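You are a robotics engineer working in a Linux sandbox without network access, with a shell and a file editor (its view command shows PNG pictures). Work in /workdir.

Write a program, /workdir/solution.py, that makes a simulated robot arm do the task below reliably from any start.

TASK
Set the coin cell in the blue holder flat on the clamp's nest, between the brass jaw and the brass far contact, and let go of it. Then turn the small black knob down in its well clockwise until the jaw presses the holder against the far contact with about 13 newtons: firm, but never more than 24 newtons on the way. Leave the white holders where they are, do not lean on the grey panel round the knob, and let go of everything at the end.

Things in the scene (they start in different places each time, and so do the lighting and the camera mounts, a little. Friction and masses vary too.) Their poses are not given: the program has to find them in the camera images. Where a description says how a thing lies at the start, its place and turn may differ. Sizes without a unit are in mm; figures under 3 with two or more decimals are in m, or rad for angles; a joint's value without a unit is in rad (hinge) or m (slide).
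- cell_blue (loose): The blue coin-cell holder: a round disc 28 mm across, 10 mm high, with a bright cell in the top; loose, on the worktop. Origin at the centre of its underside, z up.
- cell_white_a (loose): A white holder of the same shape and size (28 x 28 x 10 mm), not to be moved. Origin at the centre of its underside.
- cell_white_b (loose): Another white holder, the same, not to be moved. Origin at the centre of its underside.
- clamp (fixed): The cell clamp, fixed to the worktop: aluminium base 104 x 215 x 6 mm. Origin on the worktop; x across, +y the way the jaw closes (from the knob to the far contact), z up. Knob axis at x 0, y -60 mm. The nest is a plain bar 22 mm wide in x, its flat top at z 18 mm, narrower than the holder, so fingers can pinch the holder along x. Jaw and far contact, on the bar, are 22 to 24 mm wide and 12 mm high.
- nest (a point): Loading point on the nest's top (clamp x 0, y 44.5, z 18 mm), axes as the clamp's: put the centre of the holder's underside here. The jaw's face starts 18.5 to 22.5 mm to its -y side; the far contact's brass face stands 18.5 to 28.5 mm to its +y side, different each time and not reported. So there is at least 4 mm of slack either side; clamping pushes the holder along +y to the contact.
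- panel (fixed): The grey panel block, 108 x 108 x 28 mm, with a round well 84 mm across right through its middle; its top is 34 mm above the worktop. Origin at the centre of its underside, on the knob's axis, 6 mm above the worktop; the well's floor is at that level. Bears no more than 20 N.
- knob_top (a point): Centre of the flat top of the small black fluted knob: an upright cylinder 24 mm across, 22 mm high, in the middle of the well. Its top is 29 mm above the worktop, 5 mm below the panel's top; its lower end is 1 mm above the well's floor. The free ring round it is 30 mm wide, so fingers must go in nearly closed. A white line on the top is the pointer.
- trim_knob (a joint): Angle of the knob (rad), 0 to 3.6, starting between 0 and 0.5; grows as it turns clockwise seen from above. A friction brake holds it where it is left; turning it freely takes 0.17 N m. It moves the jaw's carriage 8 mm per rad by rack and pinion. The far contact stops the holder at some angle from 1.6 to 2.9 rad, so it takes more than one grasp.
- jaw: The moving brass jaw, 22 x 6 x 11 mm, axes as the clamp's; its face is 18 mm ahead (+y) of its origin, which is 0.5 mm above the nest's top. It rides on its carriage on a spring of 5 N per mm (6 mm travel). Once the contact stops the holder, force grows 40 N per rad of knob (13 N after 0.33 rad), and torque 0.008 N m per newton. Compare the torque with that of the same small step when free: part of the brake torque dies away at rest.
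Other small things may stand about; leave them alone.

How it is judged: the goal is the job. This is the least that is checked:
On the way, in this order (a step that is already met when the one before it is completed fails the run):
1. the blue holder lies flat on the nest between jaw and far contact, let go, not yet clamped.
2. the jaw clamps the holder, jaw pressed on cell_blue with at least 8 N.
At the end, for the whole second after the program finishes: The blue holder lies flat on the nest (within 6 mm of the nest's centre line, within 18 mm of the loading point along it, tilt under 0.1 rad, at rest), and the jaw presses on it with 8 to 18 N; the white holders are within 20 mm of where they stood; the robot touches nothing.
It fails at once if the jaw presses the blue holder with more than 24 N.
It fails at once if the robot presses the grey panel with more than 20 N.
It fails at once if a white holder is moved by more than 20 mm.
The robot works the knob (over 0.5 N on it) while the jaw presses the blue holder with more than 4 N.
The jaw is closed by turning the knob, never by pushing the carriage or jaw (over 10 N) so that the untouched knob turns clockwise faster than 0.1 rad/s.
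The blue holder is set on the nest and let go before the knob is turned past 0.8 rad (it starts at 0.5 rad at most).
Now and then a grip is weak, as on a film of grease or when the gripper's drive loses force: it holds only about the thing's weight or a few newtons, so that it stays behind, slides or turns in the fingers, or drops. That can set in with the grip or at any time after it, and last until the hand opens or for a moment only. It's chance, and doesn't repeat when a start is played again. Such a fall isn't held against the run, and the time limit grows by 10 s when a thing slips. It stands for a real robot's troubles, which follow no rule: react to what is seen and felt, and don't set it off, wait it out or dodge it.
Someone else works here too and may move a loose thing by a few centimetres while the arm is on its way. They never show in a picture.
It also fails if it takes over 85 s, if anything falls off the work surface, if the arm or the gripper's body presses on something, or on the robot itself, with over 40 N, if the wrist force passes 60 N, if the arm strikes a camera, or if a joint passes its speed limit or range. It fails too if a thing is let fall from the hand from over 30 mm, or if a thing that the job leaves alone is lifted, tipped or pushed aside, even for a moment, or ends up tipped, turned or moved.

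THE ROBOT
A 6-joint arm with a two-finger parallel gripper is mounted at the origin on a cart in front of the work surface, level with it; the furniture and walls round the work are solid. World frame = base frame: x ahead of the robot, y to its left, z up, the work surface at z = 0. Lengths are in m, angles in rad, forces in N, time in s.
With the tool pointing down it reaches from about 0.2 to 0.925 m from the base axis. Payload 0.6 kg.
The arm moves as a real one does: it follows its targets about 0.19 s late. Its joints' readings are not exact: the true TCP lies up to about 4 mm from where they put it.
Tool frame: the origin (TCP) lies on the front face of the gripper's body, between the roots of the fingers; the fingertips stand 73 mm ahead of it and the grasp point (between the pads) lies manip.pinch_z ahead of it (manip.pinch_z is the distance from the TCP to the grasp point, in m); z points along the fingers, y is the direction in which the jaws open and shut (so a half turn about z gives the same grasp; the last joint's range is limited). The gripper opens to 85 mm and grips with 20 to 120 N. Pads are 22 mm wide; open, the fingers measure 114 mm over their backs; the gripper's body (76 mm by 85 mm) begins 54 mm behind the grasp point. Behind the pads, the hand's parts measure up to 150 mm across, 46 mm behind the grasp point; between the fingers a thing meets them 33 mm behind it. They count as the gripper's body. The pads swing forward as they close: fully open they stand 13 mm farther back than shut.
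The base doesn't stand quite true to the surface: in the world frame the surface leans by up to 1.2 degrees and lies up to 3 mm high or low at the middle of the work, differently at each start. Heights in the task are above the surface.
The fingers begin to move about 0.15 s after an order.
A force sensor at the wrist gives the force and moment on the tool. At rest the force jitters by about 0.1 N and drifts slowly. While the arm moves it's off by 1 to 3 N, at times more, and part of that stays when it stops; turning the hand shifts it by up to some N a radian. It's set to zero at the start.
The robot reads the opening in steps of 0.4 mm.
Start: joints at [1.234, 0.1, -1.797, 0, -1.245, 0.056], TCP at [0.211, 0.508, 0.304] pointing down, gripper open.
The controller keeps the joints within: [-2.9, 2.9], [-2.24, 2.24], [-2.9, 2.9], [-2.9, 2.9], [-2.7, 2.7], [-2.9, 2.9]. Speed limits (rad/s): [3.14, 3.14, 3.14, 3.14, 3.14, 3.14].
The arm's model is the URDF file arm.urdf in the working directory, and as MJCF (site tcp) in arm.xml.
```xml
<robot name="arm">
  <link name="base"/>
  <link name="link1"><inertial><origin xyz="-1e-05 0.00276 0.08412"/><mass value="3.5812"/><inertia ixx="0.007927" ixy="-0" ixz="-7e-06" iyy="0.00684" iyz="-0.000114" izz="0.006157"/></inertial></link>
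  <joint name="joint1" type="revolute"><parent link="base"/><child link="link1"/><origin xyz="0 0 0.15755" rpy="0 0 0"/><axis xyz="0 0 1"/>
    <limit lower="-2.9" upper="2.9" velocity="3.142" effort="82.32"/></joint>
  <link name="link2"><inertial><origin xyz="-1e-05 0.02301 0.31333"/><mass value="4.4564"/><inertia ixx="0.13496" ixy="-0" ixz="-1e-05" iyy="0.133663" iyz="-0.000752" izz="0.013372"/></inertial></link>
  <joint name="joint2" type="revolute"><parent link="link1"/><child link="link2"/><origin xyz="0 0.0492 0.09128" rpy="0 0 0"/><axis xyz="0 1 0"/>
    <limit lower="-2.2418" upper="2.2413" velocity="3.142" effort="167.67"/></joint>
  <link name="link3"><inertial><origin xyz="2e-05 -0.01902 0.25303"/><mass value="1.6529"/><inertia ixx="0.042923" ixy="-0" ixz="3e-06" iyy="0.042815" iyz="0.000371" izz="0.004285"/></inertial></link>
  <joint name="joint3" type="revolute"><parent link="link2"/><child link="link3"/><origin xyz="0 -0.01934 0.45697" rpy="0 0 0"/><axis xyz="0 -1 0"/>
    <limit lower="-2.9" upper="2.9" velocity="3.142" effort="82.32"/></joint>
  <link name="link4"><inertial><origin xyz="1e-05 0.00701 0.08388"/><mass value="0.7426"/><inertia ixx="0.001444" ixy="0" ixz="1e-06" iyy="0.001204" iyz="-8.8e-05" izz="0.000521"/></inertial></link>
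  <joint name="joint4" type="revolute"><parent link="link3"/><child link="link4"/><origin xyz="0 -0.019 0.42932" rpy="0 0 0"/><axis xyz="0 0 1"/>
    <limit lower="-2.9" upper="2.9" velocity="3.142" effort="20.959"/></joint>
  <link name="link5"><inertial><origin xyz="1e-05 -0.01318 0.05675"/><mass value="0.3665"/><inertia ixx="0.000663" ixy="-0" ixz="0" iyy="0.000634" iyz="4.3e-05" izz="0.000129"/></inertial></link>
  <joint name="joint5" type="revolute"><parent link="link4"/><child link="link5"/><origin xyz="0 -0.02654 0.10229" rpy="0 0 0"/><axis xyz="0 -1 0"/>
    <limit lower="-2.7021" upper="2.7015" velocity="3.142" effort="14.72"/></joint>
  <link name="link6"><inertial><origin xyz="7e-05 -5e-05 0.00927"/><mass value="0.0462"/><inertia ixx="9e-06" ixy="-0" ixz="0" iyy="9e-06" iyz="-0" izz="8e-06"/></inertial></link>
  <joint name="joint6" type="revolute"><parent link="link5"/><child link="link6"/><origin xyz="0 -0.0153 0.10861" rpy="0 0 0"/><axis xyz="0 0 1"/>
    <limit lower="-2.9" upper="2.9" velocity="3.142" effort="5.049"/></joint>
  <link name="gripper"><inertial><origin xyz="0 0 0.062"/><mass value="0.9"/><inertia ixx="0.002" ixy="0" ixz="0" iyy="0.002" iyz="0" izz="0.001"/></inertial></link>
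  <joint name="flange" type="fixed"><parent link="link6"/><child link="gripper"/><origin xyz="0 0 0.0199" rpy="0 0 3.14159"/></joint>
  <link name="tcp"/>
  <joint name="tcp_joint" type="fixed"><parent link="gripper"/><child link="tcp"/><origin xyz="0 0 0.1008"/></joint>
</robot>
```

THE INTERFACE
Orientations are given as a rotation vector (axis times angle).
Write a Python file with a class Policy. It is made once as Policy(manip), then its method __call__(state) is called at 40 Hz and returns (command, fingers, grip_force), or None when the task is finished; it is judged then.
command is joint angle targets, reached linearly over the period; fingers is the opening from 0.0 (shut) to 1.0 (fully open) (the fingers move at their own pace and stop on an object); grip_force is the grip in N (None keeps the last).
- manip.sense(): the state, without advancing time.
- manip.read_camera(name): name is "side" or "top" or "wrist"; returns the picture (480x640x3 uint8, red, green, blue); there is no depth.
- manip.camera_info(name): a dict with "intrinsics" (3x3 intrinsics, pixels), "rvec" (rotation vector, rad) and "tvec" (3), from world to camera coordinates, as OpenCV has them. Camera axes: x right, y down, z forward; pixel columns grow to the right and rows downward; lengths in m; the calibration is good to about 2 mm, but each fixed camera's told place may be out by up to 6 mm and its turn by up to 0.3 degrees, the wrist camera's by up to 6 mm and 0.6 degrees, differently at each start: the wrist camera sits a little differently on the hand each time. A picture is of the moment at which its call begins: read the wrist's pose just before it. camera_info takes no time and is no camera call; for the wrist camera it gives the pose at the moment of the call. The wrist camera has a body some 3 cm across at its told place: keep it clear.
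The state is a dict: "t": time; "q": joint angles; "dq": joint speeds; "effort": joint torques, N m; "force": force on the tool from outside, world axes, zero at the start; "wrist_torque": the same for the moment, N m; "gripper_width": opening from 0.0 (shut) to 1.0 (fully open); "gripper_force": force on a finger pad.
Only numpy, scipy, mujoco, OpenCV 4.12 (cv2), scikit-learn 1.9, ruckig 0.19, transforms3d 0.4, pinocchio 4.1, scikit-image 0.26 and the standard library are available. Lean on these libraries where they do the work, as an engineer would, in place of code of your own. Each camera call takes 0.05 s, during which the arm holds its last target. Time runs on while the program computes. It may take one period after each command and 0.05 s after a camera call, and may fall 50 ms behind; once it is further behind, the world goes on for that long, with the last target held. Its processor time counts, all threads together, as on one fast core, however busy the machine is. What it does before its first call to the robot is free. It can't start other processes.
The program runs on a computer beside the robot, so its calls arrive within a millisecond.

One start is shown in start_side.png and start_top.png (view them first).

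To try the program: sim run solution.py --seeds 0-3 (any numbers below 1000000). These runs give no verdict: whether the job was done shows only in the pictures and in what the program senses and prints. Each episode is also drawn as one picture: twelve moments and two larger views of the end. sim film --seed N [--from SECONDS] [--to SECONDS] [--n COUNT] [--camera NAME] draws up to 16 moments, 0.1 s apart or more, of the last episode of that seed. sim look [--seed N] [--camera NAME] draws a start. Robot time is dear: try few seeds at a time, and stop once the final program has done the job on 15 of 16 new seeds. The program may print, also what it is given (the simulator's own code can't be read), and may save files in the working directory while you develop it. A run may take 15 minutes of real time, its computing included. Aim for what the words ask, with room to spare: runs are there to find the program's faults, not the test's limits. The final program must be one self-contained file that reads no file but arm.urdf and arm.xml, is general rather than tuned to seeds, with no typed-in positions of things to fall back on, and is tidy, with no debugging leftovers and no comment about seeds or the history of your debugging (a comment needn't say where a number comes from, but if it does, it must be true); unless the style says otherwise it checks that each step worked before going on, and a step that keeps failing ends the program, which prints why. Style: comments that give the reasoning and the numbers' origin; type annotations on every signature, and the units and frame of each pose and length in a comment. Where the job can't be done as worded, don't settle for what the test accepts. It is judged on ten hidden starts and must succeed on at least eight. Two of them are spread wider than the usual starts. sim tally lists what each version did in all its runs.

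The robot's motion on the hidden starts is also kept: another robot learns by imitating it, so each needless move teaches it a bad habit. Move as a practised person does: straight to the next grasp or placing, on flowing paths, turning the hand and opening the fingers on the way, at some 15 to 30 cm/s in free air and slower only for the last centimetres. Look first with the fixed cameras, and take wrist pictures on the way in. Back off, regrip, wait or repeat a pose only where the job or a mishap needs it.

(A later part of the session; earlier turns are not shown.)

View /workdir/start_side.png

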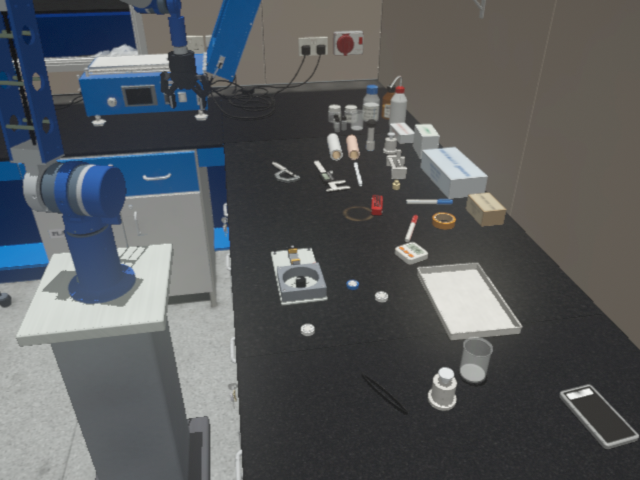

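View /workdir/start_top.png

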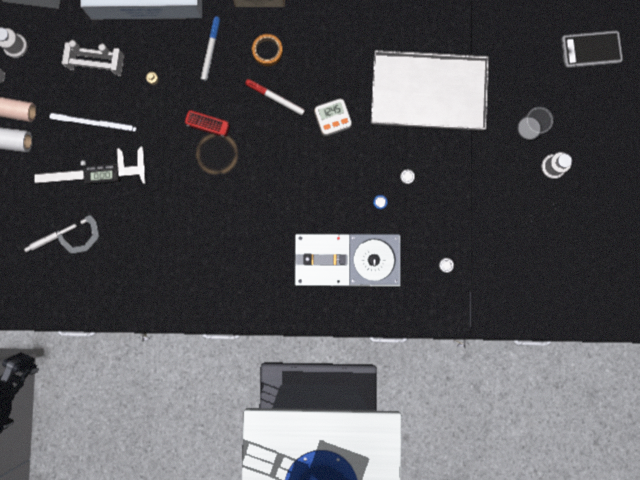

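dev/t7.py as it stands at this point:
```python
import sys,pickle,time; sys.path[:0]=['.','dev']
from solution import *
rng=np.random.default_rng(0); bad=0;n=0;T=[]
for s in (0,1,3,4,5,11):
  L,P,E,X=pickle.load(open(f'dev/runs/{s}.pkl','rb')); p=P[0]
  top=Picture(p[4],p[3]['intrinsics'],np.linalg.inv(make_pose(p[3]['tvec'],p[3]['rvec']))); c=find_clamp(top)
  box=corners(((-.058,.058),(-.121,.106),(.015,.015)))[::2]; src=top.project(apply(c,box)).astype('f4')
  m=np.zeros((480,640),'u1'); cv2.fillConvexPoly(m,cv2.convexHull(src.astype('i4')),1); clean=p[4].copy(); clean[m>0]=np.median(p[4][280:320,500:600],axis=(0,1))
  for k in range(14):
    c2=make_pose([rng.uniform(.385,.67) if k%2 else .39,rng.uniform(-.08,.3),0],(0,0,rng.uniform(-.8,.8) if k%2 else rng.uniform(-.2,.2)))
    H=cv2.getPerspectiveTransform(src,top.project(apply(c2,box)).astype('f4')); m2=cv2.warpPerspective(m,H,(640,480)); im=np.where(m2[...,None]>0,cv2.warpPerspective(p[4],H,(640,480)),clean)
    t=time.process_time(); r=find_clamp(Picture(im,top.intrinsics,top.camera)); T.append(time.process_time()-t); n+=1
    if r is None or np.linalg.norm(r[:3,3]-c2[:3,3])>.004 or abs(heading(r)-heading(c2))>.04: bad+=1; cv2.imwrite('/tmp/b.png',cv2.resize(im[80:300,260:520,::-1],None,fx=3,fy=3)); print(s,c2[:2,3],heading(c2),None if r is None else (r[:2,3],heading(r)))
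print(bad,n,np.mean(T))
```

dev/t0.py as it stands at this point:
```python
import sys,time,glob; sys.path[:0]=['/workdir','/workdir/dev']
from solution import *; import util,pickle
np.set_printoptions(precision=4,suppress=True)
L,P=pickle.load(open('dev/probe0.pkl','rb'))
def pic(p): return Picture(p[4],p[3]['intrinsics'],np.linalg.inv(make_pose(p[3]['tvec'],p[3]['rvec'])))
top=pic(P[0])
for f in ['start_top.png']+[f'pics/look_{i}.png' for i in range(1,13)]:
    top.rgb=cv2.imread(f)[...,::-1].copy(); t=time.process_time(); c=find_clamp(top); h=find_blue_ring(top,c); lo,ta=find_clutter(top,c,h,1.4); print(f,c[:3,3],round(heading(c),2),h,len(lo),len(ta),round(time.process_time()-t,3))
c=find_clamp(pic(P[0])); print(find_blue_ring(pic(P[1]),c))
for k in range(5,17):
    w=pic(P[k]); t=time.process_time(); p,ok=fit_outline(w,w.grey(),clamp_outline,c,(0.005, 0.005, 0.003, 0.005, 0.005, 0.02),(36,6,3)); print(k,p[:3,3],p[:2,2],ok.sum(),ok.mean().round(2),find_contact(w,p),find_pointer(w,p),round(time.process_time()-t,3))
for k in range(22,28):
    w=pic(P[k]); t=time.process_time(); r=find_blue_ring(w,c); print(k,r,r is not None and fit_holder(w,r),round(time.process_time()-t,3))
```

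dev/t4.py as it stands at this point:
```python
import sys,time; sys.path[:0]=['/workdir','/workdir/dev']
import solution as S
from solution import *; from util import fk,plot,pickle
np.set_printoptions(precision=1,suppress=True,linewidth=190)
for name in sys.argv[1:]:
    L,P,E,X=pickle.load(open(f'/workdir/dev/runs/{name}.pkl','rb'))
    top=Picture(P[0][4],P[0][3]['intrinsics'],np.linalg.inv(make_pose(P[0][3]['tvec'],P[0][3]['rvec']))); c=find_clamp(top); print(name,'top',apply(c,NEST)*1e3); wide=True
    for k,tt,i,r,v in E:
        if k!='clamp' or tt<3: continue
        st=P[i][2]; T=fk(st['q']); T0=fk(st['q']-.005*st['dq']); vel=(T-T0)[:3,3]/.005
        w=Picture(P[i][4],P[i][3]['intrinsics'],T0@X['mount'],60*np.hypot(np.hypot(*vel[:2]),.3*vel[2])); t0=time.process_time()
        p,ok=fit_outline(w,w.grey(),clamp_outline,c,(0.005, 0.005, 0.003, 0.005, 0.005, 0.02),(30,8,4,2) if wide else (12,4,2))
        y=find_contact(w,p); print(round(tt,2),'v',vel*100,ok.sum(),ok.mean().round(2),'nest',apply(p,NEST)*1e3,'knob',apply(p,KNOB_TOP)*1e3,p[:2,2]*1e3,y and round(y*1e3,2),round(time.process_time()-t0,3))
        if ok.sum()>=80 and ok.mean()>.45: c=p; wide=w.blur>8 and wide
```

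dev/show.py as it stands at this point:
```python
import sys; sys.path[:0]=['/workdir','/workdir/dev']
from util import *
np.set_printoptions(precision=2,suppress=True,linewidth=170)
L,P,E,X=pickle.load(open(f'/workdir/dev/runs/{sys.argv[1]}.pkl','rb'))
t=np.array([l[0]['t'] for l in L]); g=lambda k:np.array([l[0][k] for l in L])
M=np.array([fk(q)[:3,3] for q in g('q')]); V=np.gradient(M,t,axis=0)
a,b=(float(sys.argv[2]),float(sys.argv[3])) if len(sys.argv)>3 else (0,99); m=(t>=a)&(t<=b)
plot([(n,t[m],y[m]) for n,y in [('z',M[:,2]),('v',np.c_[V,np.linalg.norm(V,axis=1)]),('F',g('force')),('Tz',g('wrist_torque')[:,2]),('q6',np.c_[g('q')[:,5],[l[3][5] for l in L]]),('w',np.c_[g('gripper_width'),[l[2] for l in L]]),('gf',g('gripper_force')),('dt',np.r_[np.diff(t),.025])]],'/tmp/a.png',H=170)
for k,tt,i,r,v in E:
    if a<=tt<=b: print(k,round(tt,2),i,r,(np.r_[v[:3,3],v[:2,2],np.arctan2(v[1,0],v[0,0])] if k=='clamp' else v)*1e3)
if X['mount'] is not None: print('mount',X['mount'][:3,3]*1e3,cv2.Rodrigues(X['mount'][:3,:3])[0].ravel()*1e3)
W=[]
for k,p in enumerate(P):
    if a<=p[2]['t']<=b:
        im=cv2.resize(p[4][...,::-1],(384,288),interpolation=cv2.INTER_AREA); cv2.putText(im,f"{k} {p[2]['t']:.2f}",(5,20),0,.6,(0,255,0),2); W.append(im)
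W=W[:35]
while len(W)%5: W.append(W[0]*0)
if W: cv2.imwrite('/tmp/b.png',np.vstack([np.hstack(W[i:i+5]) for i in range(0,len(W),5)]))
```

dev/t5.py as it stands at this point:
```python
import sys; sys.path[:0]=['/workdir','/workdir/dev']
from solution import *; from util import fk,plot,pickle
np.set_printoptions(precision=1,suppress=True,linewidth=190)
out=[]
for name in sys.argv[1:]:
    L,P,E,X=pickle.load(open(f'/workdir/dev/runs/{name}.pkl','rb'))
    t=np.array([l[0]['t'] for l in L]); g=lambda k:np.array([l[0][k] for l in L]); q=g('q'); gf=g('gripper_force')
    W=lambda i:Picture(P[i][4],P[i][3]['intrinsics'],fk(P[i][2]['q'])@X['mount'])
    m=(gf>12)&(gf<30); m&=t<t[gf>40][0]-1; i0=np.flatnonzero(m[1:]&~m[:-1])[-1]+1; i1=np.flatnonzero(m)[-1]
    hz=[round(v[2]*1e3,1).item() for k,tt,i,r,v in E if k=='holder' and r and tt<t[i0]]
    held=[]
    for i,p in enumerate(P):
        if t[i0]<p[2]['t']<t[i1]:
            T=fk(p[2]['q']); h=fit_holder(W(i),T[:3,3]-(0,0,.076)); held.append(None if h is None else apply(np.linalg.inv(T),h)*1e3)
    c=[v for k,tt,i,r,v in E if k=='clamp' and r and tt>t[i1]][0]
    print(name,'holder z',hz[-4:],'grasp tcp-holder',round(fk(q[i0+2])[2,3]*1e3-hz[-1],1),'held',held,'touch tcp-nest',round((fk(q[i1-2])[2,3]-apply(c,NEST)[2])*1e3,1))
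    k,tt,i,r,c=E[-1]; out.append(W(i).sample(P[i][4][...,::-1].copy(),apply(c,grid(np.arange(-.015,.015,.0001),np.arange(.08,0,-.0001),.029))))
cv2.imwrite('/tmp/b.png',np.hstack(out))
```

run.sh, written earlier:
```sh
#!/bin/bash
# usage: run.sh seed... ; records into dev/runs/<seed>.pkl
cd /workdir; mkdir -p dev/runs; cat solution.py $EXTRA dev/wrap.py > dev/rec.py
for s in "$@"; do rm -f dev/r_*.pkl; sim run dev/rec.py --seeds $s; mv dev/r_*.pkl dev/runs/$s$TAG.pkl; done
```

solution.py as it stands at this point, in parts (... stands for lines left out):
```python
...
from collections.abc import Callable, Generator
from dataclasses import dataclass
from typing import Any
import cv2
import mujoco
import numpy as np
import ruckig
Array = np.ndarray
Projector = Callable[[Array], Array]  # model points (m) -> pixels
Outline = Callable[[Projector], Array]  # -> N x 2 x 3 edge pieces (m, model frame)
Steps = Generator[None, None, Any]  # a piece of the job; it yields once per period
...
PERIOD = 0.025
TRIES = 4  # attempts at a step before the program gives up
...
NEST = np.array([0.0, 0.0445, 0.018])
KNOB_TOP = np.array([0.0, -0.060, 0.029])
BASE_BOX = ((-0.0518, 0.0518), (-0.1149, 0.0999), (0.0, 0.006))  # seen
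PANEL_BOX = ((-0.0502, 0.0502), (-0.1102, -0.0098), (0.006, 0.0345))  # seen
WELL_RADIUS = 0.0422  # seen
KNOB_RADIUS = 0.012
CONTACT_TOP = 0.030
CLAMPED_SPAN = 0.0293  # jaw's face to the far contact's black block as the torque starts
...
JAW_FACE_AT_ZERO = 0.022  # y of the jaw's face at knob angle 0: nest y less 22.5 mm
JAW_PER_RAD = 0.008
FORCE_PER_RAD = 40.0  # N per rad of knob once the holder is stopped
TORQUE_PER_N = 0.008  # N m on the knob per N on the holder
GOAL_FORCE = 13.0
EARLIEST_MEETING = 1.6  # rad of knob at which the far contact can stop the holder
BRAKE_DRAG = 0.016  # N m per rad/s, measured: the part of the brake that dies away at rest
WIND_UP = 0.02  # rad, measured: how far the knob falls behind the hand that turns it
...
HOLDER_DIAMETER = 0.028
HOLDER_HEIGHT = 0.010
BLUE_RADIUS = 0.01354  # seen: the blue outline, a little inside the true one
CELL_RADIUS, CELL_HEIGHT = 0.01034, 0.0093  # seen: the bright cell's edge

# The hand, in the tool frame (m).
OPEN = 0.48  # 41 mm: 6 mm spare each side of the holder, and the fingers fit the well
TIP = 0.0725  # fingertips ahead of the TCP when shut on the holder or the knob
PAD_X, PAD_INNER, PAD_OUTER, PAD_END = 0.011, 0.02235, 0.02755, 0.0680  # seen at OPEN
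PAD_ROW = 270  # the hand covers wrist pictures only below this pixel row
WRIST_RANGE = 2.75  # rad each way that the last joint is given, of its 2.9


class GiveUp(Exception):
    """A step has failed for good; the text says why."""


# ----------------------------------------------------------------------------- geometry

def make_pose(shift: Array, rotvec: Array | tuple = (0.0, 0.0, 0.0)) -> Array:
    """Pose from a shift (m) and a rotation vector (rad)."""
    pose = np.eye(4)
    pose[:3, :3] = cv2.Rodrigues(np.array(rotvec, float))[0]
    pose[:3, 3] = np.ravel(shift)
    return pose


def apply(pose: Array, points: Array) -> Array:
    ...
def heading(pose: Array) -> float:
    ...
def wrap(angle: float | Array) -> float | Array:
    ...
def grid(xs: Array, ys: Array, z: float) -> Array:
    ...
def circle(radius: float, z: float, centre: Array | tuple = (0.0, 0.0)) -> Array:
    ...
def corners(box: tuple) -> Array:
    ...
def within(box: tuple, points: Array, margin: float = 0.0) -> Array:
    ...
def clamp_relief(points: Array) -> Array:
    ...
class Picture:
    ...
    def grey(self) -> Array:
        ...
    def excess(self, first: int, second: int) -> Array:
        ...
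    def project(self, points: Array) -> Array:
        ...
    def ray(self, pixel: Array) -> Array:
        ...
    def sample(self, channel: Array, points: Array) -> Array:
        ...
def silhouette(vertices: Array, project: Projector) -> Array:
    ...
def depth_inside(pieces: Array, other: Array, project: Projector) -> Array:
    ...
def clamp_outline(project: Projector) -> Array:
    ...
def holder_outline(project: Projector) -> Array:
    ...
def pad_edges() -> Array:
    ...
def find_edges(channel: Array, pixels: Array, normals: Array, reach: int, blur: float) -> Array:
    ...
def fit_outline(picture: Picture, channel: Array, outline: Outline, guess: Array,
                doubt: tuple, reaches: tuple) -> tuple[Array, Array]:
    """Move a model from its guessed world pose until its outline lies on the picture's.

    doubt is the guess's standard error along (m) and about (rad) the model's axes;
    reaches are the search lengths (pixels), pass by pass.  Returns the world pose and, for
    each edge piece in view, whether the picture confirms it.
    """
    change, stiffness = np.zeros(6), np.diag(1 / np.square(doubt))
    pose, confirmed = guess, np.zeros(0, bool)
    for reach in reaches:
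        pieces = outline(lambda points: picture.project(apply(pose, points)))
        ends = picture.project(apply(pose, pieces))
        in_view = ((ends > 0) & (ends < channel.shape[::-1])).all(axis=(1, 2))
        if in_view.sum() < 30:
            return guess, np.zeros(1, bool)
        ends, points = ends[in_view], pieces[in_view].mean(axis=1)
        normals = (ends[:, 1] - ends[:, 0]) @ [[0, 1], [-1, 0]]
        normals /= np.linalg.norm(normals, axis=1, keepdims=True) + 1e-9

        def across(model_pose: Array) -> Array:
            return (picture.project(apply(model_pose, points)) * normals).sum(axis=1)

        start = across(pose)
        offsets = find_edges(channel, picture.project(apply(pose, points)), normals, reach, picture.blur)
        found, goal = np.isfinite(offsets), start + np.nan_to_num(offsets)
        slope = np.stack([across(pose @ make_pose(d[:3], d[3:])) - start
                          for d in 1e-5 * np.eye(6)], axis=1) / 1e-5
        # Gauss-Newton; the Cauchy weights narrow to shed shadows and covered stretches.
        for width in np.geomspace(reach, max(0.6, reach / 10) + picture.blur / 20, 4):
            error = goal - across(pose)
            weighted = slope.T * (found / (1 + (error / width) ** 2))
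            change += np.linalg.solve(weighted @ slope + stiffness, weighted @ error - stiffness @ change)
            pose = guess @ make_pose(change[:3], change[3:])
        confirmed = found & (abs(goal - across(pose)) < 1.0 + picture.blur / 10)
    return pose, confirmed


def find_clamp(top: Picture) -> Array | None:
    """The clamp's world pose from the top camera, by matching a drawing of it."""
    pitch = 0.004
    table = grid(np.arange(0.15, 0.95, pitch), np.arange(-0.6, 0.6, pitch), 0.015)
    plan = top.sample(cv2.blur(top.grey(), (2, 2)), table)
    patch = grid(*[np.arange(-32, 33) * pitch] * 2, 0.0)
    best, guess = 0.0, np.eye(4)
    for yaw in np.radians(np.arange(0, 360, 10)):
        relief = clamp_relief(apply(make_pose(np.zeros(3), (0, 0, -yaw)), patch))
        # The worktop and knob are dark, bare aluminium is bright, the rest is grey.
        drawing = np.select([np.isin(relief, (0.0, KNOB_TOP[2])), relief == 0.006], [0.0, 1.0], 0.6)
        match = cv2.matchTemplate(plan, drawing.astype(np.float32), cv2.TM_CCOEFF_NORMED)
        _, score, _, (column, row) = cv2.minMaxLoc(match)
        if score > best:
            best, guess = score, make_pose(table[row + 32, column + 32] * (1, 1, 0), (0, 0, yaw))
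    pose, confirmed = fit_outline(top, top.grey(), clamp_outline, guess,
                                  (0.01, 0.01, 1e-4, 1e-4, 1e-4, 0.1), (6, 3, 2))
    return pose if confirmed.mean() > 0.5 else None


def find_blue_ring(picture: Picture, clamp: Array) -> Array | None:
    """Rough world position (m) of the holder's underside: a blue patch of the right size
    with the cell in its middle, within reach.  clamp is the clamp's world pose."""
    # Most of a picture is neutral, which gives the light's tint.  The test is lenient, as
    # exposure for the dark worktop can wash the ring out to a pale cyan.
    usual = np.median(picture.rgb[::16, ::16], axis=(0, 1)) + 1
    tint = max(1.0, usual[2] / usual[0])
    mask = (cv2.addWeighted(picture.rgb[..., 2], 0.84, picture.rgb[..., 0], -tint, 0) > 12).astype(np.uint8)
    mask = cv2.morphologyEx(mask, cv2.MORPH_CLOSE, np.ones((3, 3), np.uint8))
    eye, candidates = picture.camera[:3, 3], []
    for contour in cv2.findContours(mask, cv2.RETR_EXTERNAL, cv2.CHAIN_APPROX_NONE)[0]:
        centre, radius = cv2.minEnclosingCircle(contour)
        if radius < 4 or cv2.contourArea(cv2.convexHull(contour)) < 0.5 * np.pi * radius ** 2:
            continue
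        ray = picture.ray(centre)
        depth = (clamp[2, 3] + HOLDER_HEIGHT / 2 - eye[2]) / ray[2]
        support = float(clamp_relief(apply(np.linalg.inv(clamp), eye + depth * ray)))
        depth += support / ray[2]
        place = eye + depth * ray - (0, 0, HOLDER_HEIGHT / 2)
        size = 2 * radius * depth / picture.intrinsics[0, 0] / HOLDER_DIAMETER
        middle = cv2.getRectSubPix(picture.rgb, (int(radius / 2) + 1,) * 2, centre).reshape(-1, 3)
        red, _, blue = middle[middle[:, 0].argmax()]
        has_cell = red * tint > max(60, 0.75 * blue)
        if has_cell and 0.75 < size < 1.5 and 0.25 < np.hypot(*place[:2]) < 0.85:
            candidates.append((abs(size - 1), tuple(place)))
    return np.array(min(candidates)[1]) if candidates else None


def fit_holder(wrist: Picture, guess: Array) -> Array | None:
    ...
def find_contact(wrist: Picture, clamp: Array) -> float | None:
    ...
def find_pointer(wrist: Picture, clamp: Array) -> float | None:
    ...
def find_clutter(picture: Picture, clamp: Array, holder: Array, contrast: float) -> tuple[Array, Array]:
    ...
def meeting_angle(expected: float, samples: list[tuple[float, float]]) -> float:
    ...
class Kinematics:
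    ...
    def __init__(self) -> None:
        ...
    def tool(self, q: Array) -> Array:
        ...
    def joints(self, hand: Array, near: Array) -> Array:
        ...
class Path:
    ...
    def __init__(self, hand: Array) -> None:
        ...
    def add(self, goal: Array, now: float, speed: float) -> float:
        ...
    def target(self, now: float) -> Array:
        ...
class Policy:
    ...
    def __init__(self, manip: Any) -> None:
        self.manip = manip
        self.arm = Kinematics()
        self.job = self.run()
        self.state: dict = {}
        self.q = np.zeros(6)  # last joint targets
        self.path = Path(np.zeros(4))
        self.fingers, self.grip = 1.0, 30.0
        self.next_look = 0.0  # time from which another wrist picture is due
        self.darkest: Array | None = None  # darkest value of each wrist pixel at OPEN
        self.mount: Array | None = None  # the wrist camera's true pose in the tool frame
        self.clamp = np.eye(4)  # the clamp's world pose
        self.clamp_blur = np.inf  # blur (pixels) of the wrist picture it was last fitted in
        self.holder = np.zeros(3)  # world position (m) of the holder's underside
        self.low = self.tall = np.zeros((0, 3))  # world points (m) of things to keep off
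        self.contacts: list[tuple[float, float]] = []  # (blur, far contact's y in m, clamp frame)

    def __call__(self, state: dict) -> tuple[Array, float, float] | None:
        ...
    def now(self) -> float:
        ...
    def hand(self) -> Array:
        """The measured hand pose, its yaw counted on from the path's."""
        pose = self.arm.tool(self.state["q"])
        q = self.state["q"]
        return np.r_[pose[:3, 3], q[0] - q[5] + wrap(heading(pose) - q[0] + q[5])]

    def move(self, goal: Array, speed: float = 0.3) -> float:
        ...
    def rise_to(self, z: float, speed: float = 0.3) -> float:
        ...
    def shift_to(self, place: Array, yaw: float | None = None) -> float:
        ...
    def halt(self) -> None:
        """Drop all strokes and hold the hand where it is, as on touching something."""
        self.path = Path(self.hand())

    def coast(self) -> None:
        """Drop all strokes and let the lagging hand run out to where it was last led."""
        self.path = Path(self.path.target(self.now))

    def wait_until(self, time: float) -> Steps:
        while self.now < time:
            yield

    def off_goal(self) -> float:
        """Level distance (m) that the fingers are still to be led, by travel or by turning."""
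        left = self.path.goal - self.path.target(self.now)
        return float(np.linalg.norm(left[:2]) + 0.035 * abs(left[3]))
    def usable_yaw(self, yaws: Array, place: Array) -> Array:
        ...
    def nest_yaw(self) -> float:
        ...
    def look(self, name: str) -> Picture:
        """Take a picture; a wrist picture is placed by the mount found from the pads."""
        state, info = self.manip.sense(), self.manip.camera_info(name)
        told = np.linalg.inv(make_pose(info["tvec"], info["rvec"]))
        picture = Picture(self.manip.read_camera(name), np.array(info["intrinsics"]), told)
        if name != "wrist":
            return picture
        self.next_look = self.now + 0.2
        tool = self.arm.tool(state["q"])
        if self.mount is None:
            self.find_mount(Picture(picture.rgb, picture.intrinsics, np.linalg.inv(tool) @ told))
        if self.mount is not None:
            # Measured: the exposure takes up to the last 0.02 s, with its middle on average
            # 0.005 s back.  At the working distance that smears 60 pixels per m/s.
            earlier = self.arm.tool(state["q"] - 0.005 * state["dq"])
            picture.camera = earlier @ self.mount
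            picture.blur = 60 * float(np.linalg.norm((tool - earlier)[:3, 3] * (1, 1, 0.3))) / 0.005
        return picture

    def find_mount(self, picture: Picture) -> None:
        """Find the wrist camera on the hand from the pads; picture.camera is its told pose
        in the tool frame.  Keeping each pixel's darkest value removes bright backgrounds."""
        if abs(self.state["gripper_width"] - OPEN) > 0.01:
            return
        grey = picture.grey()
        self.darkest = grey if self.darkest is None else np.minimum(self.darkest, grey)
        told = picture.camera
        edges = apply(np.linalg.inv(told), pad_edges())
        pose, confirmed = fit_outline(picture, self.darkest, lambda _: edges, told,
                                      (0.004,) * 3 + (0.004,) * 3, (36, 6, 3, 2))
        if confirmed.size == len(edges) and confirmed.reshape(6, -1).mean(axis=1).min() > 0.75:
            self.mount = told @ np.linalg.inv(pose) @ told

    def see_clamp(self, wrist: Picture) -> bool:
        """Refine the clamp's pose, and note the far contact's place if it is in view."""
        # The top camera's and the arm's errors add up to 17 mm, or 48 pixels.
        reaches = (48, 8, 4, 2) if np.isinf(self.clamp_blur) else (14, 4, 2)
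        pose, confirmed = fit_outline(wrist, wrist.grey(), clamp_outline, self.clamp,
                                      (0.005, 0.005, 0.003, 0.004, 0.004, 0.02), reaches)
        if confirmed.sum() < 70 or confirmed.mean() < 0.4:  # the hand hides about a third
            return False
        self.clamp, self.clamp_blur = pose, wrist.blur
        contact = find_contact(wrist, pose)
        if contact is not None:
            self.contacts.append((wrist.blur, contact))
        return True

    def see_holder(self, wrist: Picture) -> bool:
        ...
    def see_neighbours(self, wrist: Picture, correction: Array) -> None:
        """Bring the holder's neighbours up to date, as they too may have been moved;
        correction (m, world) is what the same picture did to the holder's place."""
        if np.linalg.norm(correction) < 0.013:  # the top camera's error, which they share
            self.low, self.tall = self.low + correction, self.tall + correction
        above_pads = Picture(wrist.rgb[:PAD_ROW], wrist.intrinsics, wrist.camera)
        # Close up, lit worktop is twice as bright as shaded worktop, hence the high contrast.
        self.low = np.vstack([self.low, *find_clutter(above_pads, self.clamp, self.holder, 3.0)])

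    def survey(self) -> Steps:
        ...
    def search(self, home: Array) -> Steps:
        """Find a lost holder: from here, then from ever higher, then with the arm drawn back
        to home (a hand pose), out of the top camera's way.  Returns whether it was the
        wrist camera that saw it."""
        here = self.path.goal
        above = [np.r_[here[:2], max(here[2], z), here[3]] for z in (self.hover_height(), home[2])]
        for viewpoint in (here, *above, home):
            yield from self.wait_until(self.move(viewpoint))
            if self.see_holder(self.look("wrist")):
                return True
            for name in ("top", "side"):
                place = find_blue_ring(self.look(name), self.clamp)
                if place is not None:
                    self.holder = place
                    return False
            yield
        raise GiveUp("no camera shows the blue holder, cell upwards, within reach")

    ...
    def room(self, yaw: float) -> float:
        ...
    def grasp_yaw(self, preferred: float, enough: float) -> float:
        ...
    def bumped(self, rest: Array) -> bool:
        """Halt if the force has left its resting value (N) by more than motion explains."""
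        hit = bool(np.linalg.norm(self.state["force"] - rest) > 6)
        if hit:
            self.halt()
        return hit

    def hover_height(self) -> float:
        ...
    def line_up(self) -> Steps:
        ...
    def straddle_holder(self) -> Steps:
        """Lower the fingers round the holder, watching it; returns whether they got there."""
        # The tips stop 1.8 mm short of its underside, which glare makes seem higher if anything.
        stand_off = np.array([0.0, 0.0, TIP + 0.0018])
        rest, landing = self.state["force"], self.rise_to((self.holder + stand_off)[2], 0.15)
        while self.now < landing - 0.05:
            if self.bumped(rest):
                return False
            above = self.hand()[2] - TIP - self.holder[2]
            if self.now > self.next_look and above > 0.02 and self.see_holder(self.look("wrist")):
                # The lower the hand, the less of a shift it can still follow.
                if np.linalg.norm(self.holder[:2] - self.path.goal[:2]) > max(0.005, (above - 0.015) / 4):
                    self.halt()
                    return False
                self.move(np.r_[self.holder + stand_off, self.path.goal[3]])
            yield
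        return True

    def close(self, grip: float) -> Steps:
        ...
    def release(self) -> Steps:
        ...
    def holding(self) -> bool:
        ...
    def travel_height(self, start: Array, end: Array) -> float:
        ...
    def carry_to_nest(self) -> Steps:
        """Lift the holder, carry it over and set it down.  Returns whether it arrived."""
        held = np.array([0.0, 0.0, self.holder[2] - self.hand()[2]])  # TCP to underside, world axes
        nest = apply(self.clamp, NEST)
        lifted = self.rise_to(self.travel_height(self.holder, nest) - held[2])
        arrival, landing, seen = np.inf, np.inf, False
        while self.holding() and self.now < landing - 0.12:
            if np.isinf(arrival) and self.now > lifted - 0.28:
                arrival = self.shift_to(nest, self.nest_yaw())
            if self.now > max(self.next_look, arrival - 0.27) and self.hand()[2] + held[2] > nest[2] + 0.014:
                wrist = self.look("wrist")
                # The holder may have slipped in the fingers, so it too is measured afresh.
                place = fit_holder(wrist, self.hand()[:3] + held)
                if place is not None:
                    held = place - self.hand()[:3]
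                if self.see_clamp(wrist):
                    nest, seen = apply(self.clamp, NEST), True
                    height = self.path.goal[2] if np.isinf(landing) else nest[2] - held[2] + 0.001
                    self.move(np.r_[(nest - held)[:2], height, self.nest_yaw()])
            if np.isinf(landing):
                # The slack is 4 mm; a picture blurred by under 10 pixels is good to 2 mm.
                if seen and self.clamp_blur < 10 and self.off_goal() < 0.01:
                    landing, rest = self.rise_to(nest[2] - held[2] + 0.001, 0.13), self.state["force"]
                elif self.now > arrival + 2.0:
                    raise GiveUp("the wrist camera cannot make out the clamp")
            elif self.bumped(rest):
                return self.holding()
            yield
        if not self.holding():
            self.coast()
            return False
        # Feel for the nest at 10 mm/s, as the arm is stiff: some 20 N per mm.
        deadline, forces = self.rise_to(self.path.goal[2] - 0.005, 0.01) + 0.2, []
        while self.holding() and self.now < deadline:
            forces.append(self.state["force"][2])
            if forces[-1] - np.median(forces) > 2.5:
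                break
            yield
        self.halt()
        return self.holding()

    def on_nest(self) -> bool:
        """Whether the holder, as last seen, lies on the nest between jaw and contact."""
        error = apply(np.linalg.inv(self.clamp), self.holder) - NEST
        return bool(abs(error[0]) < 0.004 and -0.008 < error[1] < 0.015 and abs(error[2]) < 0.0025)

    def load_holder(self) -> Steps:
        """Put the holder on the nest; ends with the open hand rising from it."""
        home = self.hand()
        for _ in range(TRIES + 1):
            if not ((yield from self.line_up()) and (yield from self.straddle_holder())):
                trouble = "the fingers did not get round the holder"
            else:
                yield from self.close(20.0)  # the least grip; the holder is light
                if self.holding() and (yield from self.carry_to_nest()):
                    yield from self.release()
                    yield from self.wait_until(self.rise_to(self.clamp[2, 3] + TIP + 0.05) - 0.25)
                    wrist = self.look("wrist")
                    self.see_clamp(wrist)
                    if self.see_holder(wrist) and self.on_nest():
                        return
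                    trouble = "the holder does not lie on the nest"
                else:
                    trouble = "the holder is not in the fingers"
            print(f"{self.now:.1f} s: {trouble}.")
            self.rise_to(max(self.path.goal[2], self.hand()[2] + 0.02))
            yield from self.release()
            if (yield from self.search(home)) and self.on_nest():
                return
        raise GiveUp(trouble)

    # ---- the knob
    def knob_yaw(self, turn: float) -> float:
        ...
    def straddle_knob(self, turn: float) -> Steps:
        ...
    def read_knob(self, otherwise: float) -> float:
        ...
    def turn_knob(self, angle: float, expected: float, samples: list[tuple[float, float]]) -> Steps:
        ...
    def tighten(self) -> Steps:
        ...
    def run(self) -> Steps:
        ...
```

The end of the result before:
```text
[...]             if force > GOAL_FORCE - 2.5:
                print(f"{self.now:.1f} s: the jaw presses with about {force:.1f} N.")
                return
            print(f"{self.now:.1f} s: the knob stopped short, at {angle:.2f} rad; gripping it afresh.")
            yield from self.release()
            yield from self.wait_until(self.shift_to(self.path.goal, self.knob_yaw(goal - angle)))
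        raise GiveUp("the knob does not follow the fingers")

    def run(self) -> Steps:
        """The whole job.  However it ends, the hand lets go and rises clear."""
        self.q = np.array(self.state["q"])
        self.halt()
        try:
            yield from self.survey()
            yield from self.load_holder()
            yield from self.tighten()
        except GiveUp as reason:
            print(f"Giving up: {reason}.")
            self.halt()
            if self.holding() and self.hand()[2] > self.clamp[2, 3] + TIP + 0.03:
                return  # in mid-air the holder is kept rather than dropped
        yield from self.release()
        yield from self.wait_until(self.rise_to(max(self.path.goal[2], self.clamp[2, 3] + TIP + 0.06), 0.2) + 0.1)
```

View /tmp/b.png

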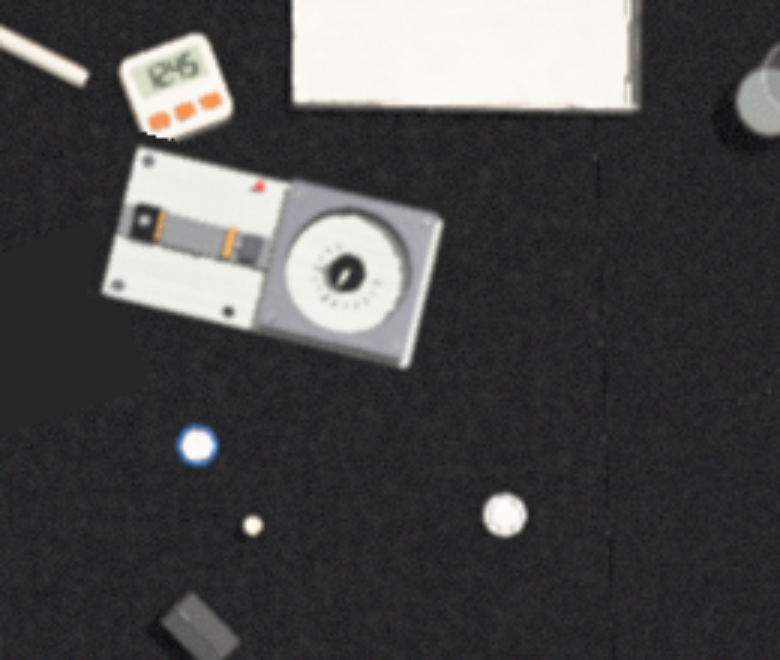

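```bash
cd /workdir; python - <<'E'
s=open('solution.py').read()
def between(a,b,new):
    global s
    i=s.index(a); j=s.index(b,i) if b else len(s); s=s[:i]+new+s[j:]
def rep(a,b):
    global s
    assert a in s,a; s=s.replace(a,b)
between("def find_clamp","def find_blue_ring",'''def find_clamp(top: Picture) -> Array | None:
    """The clamp's world pose from the top camera, by matching a drawing of it."""
    pitch = 0.004  # m per cell of the drawing and of the plan of the worktop
    relief = clamp_relief(grid(np.arange(-16, 17) * pitch, np.arange(-31, 32) * pitch, 0.0))
    # The worktop and the knob are dark, bare aluminium is bright, the rest is grey.
    drawing = np.select([np.isin(relief, (0.0, KNOB_TOP[2])), relief == 0.006], [0.0, 1.0], 0.6)
    grey, table = top.grey(), grid(*[np.arange(-0.48, 0.48, pitch)] * 2, 0.015)
    smooth, best, guess = cv2.blur(grey, (3, 3)), 0.0, np.eye(4)
    for yaw in np.radians(np.arange(0, 180, 10)):
        points = apply(make_pose((0.55, 0.0, 0.0), (0, 0, yaw)), table)  # round the middle of the reach
        plan = top.sample(smooth, points)
        for turn, shape in ((0.0, drawing), (np.pi, drawing[::-1, ::-1])):
            match = cv2.matchTemplate(plan, shape.astype(np.float32), cv2.TM_CCOEFF_NORMED)
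            _, score, _, (column, row) = cv2.minMaxLoc(match)
            if score > best:
                best, guess = score, make_pose(points[row + 31, column + 16] * (1, 1, 0), (0, 0, yaw + turn))
    pose, confirmed = fit_outline(top, grey, clamp_outline, guess,
                                  (0.01, 0.01, 1e-4, 1e-4, 1e-4, 0.1), (6, 3, 2))
    return pose if confirmed.mean() > 0.45 else None


''')
rep("def make_pose(shift: Array, rotvec","def make_pose(shift: Array | tuple, rotvec")
rep("""< 1.0 + picture.blur / 10)
    return pose, confirmed""","""< 1.0 + picture.blur / 10)
    # Edges that all run one way would let the model lie anywhere along them.
    pinned = np.linalg.eigvalsh(normals[confirmed].T @ normals[confirmed])[0] > 10
    return pose, confirmed & pinned""")
rep("""    pose, confirmed = guess, np.zeros(0, bool)
""","""    pose = guess
""")
rep("PAD_ROW = 270  # the hand covers wrist pictures only below this pixel row\n","")
rep("""        above_pads = Picture(wrist.rgb[:PAD_ROW], wrist.intrinsics, wrist.camera)
""","""        _, tips = Picture(wrist.rgb, wrist.intrinsics, self.mount).project(np.array([PAD_X, 0.0, PAD_END]))
        above_pads = Picture(wrist.rgb[:int(tips) - 6], wrist.intrinsics, wrist.camera)
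""")
rep('"""The measured hand pose, its yaw counted on from the path\'s."""','"""The measured hand pose.  Its yaw follows the joints, so it never jumps by a turn."""')
rep("# Measured: the exposure takes up to the last 0.02 s, with its middle on average\n            # 0.005 s back.  At the working distance that smears 60 pixels per m/s.",
    "# Judged from pictures taken in motion: the exposure lasts up to 0.02 s and centres\n            # some 0.005 s back.  At the working distance that smears 60 pixels per m/s.")
rep("""        if confirmed.sum() < 70 or confirmed.mean() < 0.4:  # the hand hides about a third
            return False
""","""        if self.mount is None or confirmed.sum() < 70 or confirmed.mean() < 0.4:  # the hand hides a third
            self.clamp_blur = np.inf
            return False
""")
rep("# blur (pixels) of the wrist picture it was last fitted in","# blur (pixels) in its last wrist fit; inf if that failed")
rep("(0.004,) * 3 + (0.004,) * 3","(0.004,) * 6")
rep("""            if self.see_holder(self.look("wrist")):
                return True
            for name""","""            wrist = self.look("wrist")
            self.see_clamp(wrist)
            if self.see_holder(wrist):
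                return True
            for name""")
rep("""            if (yield from self.search(home)) and self.on_nest():
                return
""","""            if (yield from self.search(home)) and self.on_nest():
                return
            self.state = self.manip.sense()  # the pictures took time
            self.next_look = 0.0
""")
rep("- rest) > 6)","- rest) > 8)")
rep("""        # The tips stop 1.8 mm short""","""        from_knob = apply(np.linalg.inv(self.clamp), self.holder) - KNOB_TOP
        if np.linalg.norm(from_knob[:2]) < WELL_RADIUS and from_knob[2] < -0.008:
            raise GiveUp("the holder lies in the well, where the fingers cannot get round it")
        # The tips stop 1.8 mm short""")
rep("""            elif self.bumped(rest):
                return self.holding()
""","""            elif self.bumped(rest):
                break
""")
between("        # Feel for the nest","    def on_nest",'''        yield from self.feel_down(nest[2] - held[2] - 0.004, rest)
        return self.holding()

    def feel_down(self, lowest: float, rest: Array) -> Steps:
        """Sink until the holder touches, at most to a world height (m) of the TCP; rest is
        the force (N) in free air.  The arm gives only 1 mm in 20 N, hence 10 mm/s."""
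        deadline, forces = self.rise_to(lowest, 0.01) + 0.2, []
        while self.holding() and self.now < deadline:
            forces.append(self.state["force"][2])
            if forces[-1] > min(np.median(forces) + 2.5, rest[2] + 10):
                break
            yield
        self.halt()

''')
rep("    def wait_until(self, time: float) -> Steps:\n",'    def wait_until(self, time: float) -> Steps:\n        """Let the strokes under way run on until a time."""\n')
rep("        self.fingers, self.grip = 1.0, 30.0\n","        self.fingers, self.grip = 1.0, 20.0  # opening (0..1) and grip (N) to command\n")
open('solution.py','w').write(s)
E
python dev/t7.py; python dev/t0.py | head -13 | cut -c1-60; python dev/t4.py 2 11 3 | cut -c1-90 | awk '{print}' | grep -c " 0 0.0 "; awk 'length>110{print FILENAME": "FNR": "length}' solution.py
export EXTRA=dev/both.py TAG=i
echo "{'drop':.075}" > dev/inj.cfg; dev/run.sh 9
echo "{'drop':.21,'slip':2.3,'for':.05}" > dev/inj.cfg; dev/run.sh 7; python dev/ana.py 9i 7i
```

```text
0 84 0.1591123521904762
start_top.png [ 0.4755 -0.0321 -0.    ] -0.01 [ 0.5954 -0.10
pics/look_1.png [0.4874 0.1399 0.    ] -0.34 [ 0.4899 -0.058
pics/look_2.png [0.5954 0.1734 0.    ] 0.32 [0.5404 0.0054 0
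pics/look_3.png [ 0.5623  0.1265 -0.    ] -0.26 [ 0.443  -0.
pics/look_4.png [ 0.5829  0.1952 -0.    ] 0.07 [ 0.5827 -0.2
pics/look_5.png [0.5787 0.0688 0.    ] -0.27 [ 0.4026 -0.196
pics/look_6.png [ 0.5917  0.142  -0.    ] -0.13 [ 0.4909 -0.
pics/look_7.png [ 0.5685  0.2048 -0.    ] -0.11 [ 0.6159 -0.
pics/look_8.png [0.5182 0.234  0.    ] -0.17 [ 0.4954 -0.147
pics/look_9.png [ 0.4847  0.0912 -0.    ] 0.23 [ 0.5043 -0.1
pics/look_10.png [ 0.6298  0.0809 -0.    ] 0.18 [ 0.5686 -0.
pics/look_11.png [ 0.5308  0.0316 -0.    ] -0.22 [ 0.537  -0
pics/look_12.png [0.4221 0.2157 0.    ] -0.34 [ 0.518  -0.14
0
solution.py: 724: 112
solution.py: 968: 114
seed 9: ran (18.85 s)
  peaks (forces smoothed over 0.04 s; joint_speed as a share of its limit): {'wrist_N': 7.45, 'joint_speed': 0.46}; upsets: ['cell_blue was moved 22 mm at 2.7 s']
  printed:
    inject drop 6.45
    6.9 s: the holder is not in the fingers.
    14.4 s: the jaw presses with about 13.3 N.
    @ 17.50
seed 9 drawn, picture: /workdir/pics/film_15_9.png
1 run
seed 7: ran (10.15 s)
  peaks (forces smoothed over 0.04 s; joint_speed as a share of its limit): {'wrist_N': 4.81, 'joint_speed': 0.39}
  printed:
    inject drop 5.7
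    6.1 s: the holder is not in the fingers.
    Giving up: the holder lies in the well, where the fingers cannot get round it.
    @ 8.80
seed 7 drawn, picture: /workdir/pics/film_16_7.png
1 run
9i: exp 1.813 felt-exp -0.073 slope 0.24 base 0.180 end 0.090 hand 2.072 ptr [0.25 0.25 2.08 2.08] Fmax [3.83 4.3  3.91] knobtool [-0.22 -0.12] dW [ 0.76 -0.78 -0.07] contacts [66.2 65.8 65.8 65.8 65.8 65.9 65.9] placed [ 6.07  0.24 -0.65 -0.01  0.6  -0.73] tipOverNest 1.8 touchF 7.9 | jawback0-8a 16.43 spring N 10.3
7i no turn
```

```bash
cd /workdir; wc -l solution.py; grep -n "^def \|^class \|    def " solution.py | awk -F'[ (:]+' '{print $3}' | sort | uniq -d; python dev/show.py 7i 5 12; python dev/t5.py 9i 6i 1i >/dev/null; cp /tmp/b.png /tmp/c.png;  python dev/show.py 7i 5 12 >/dev/null
```

View /tmp/b.png

View /tmp/c.png

```text
968 solution.py
__init__
clamp 6.6 7 True [ 496.06  199.22    3.92   -4.83   -6.9  -180.36]
holder 6.6 7 True [499.31 112.9    5.8 ]
holder 6.9 8 True [499.33 113.22   5.82]
holder 7.12 9 True [499.17 115.85   7.74]
holder 7.35 10 True [498.89 115.72   7.79]
clamp 8.8 11 True [ 495.87  199.09    3.67   -8.     -9.72 -179.68]
mount [ 66.64 -11.11 -69.14] [-206.56 -205.87 1564.36]
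```

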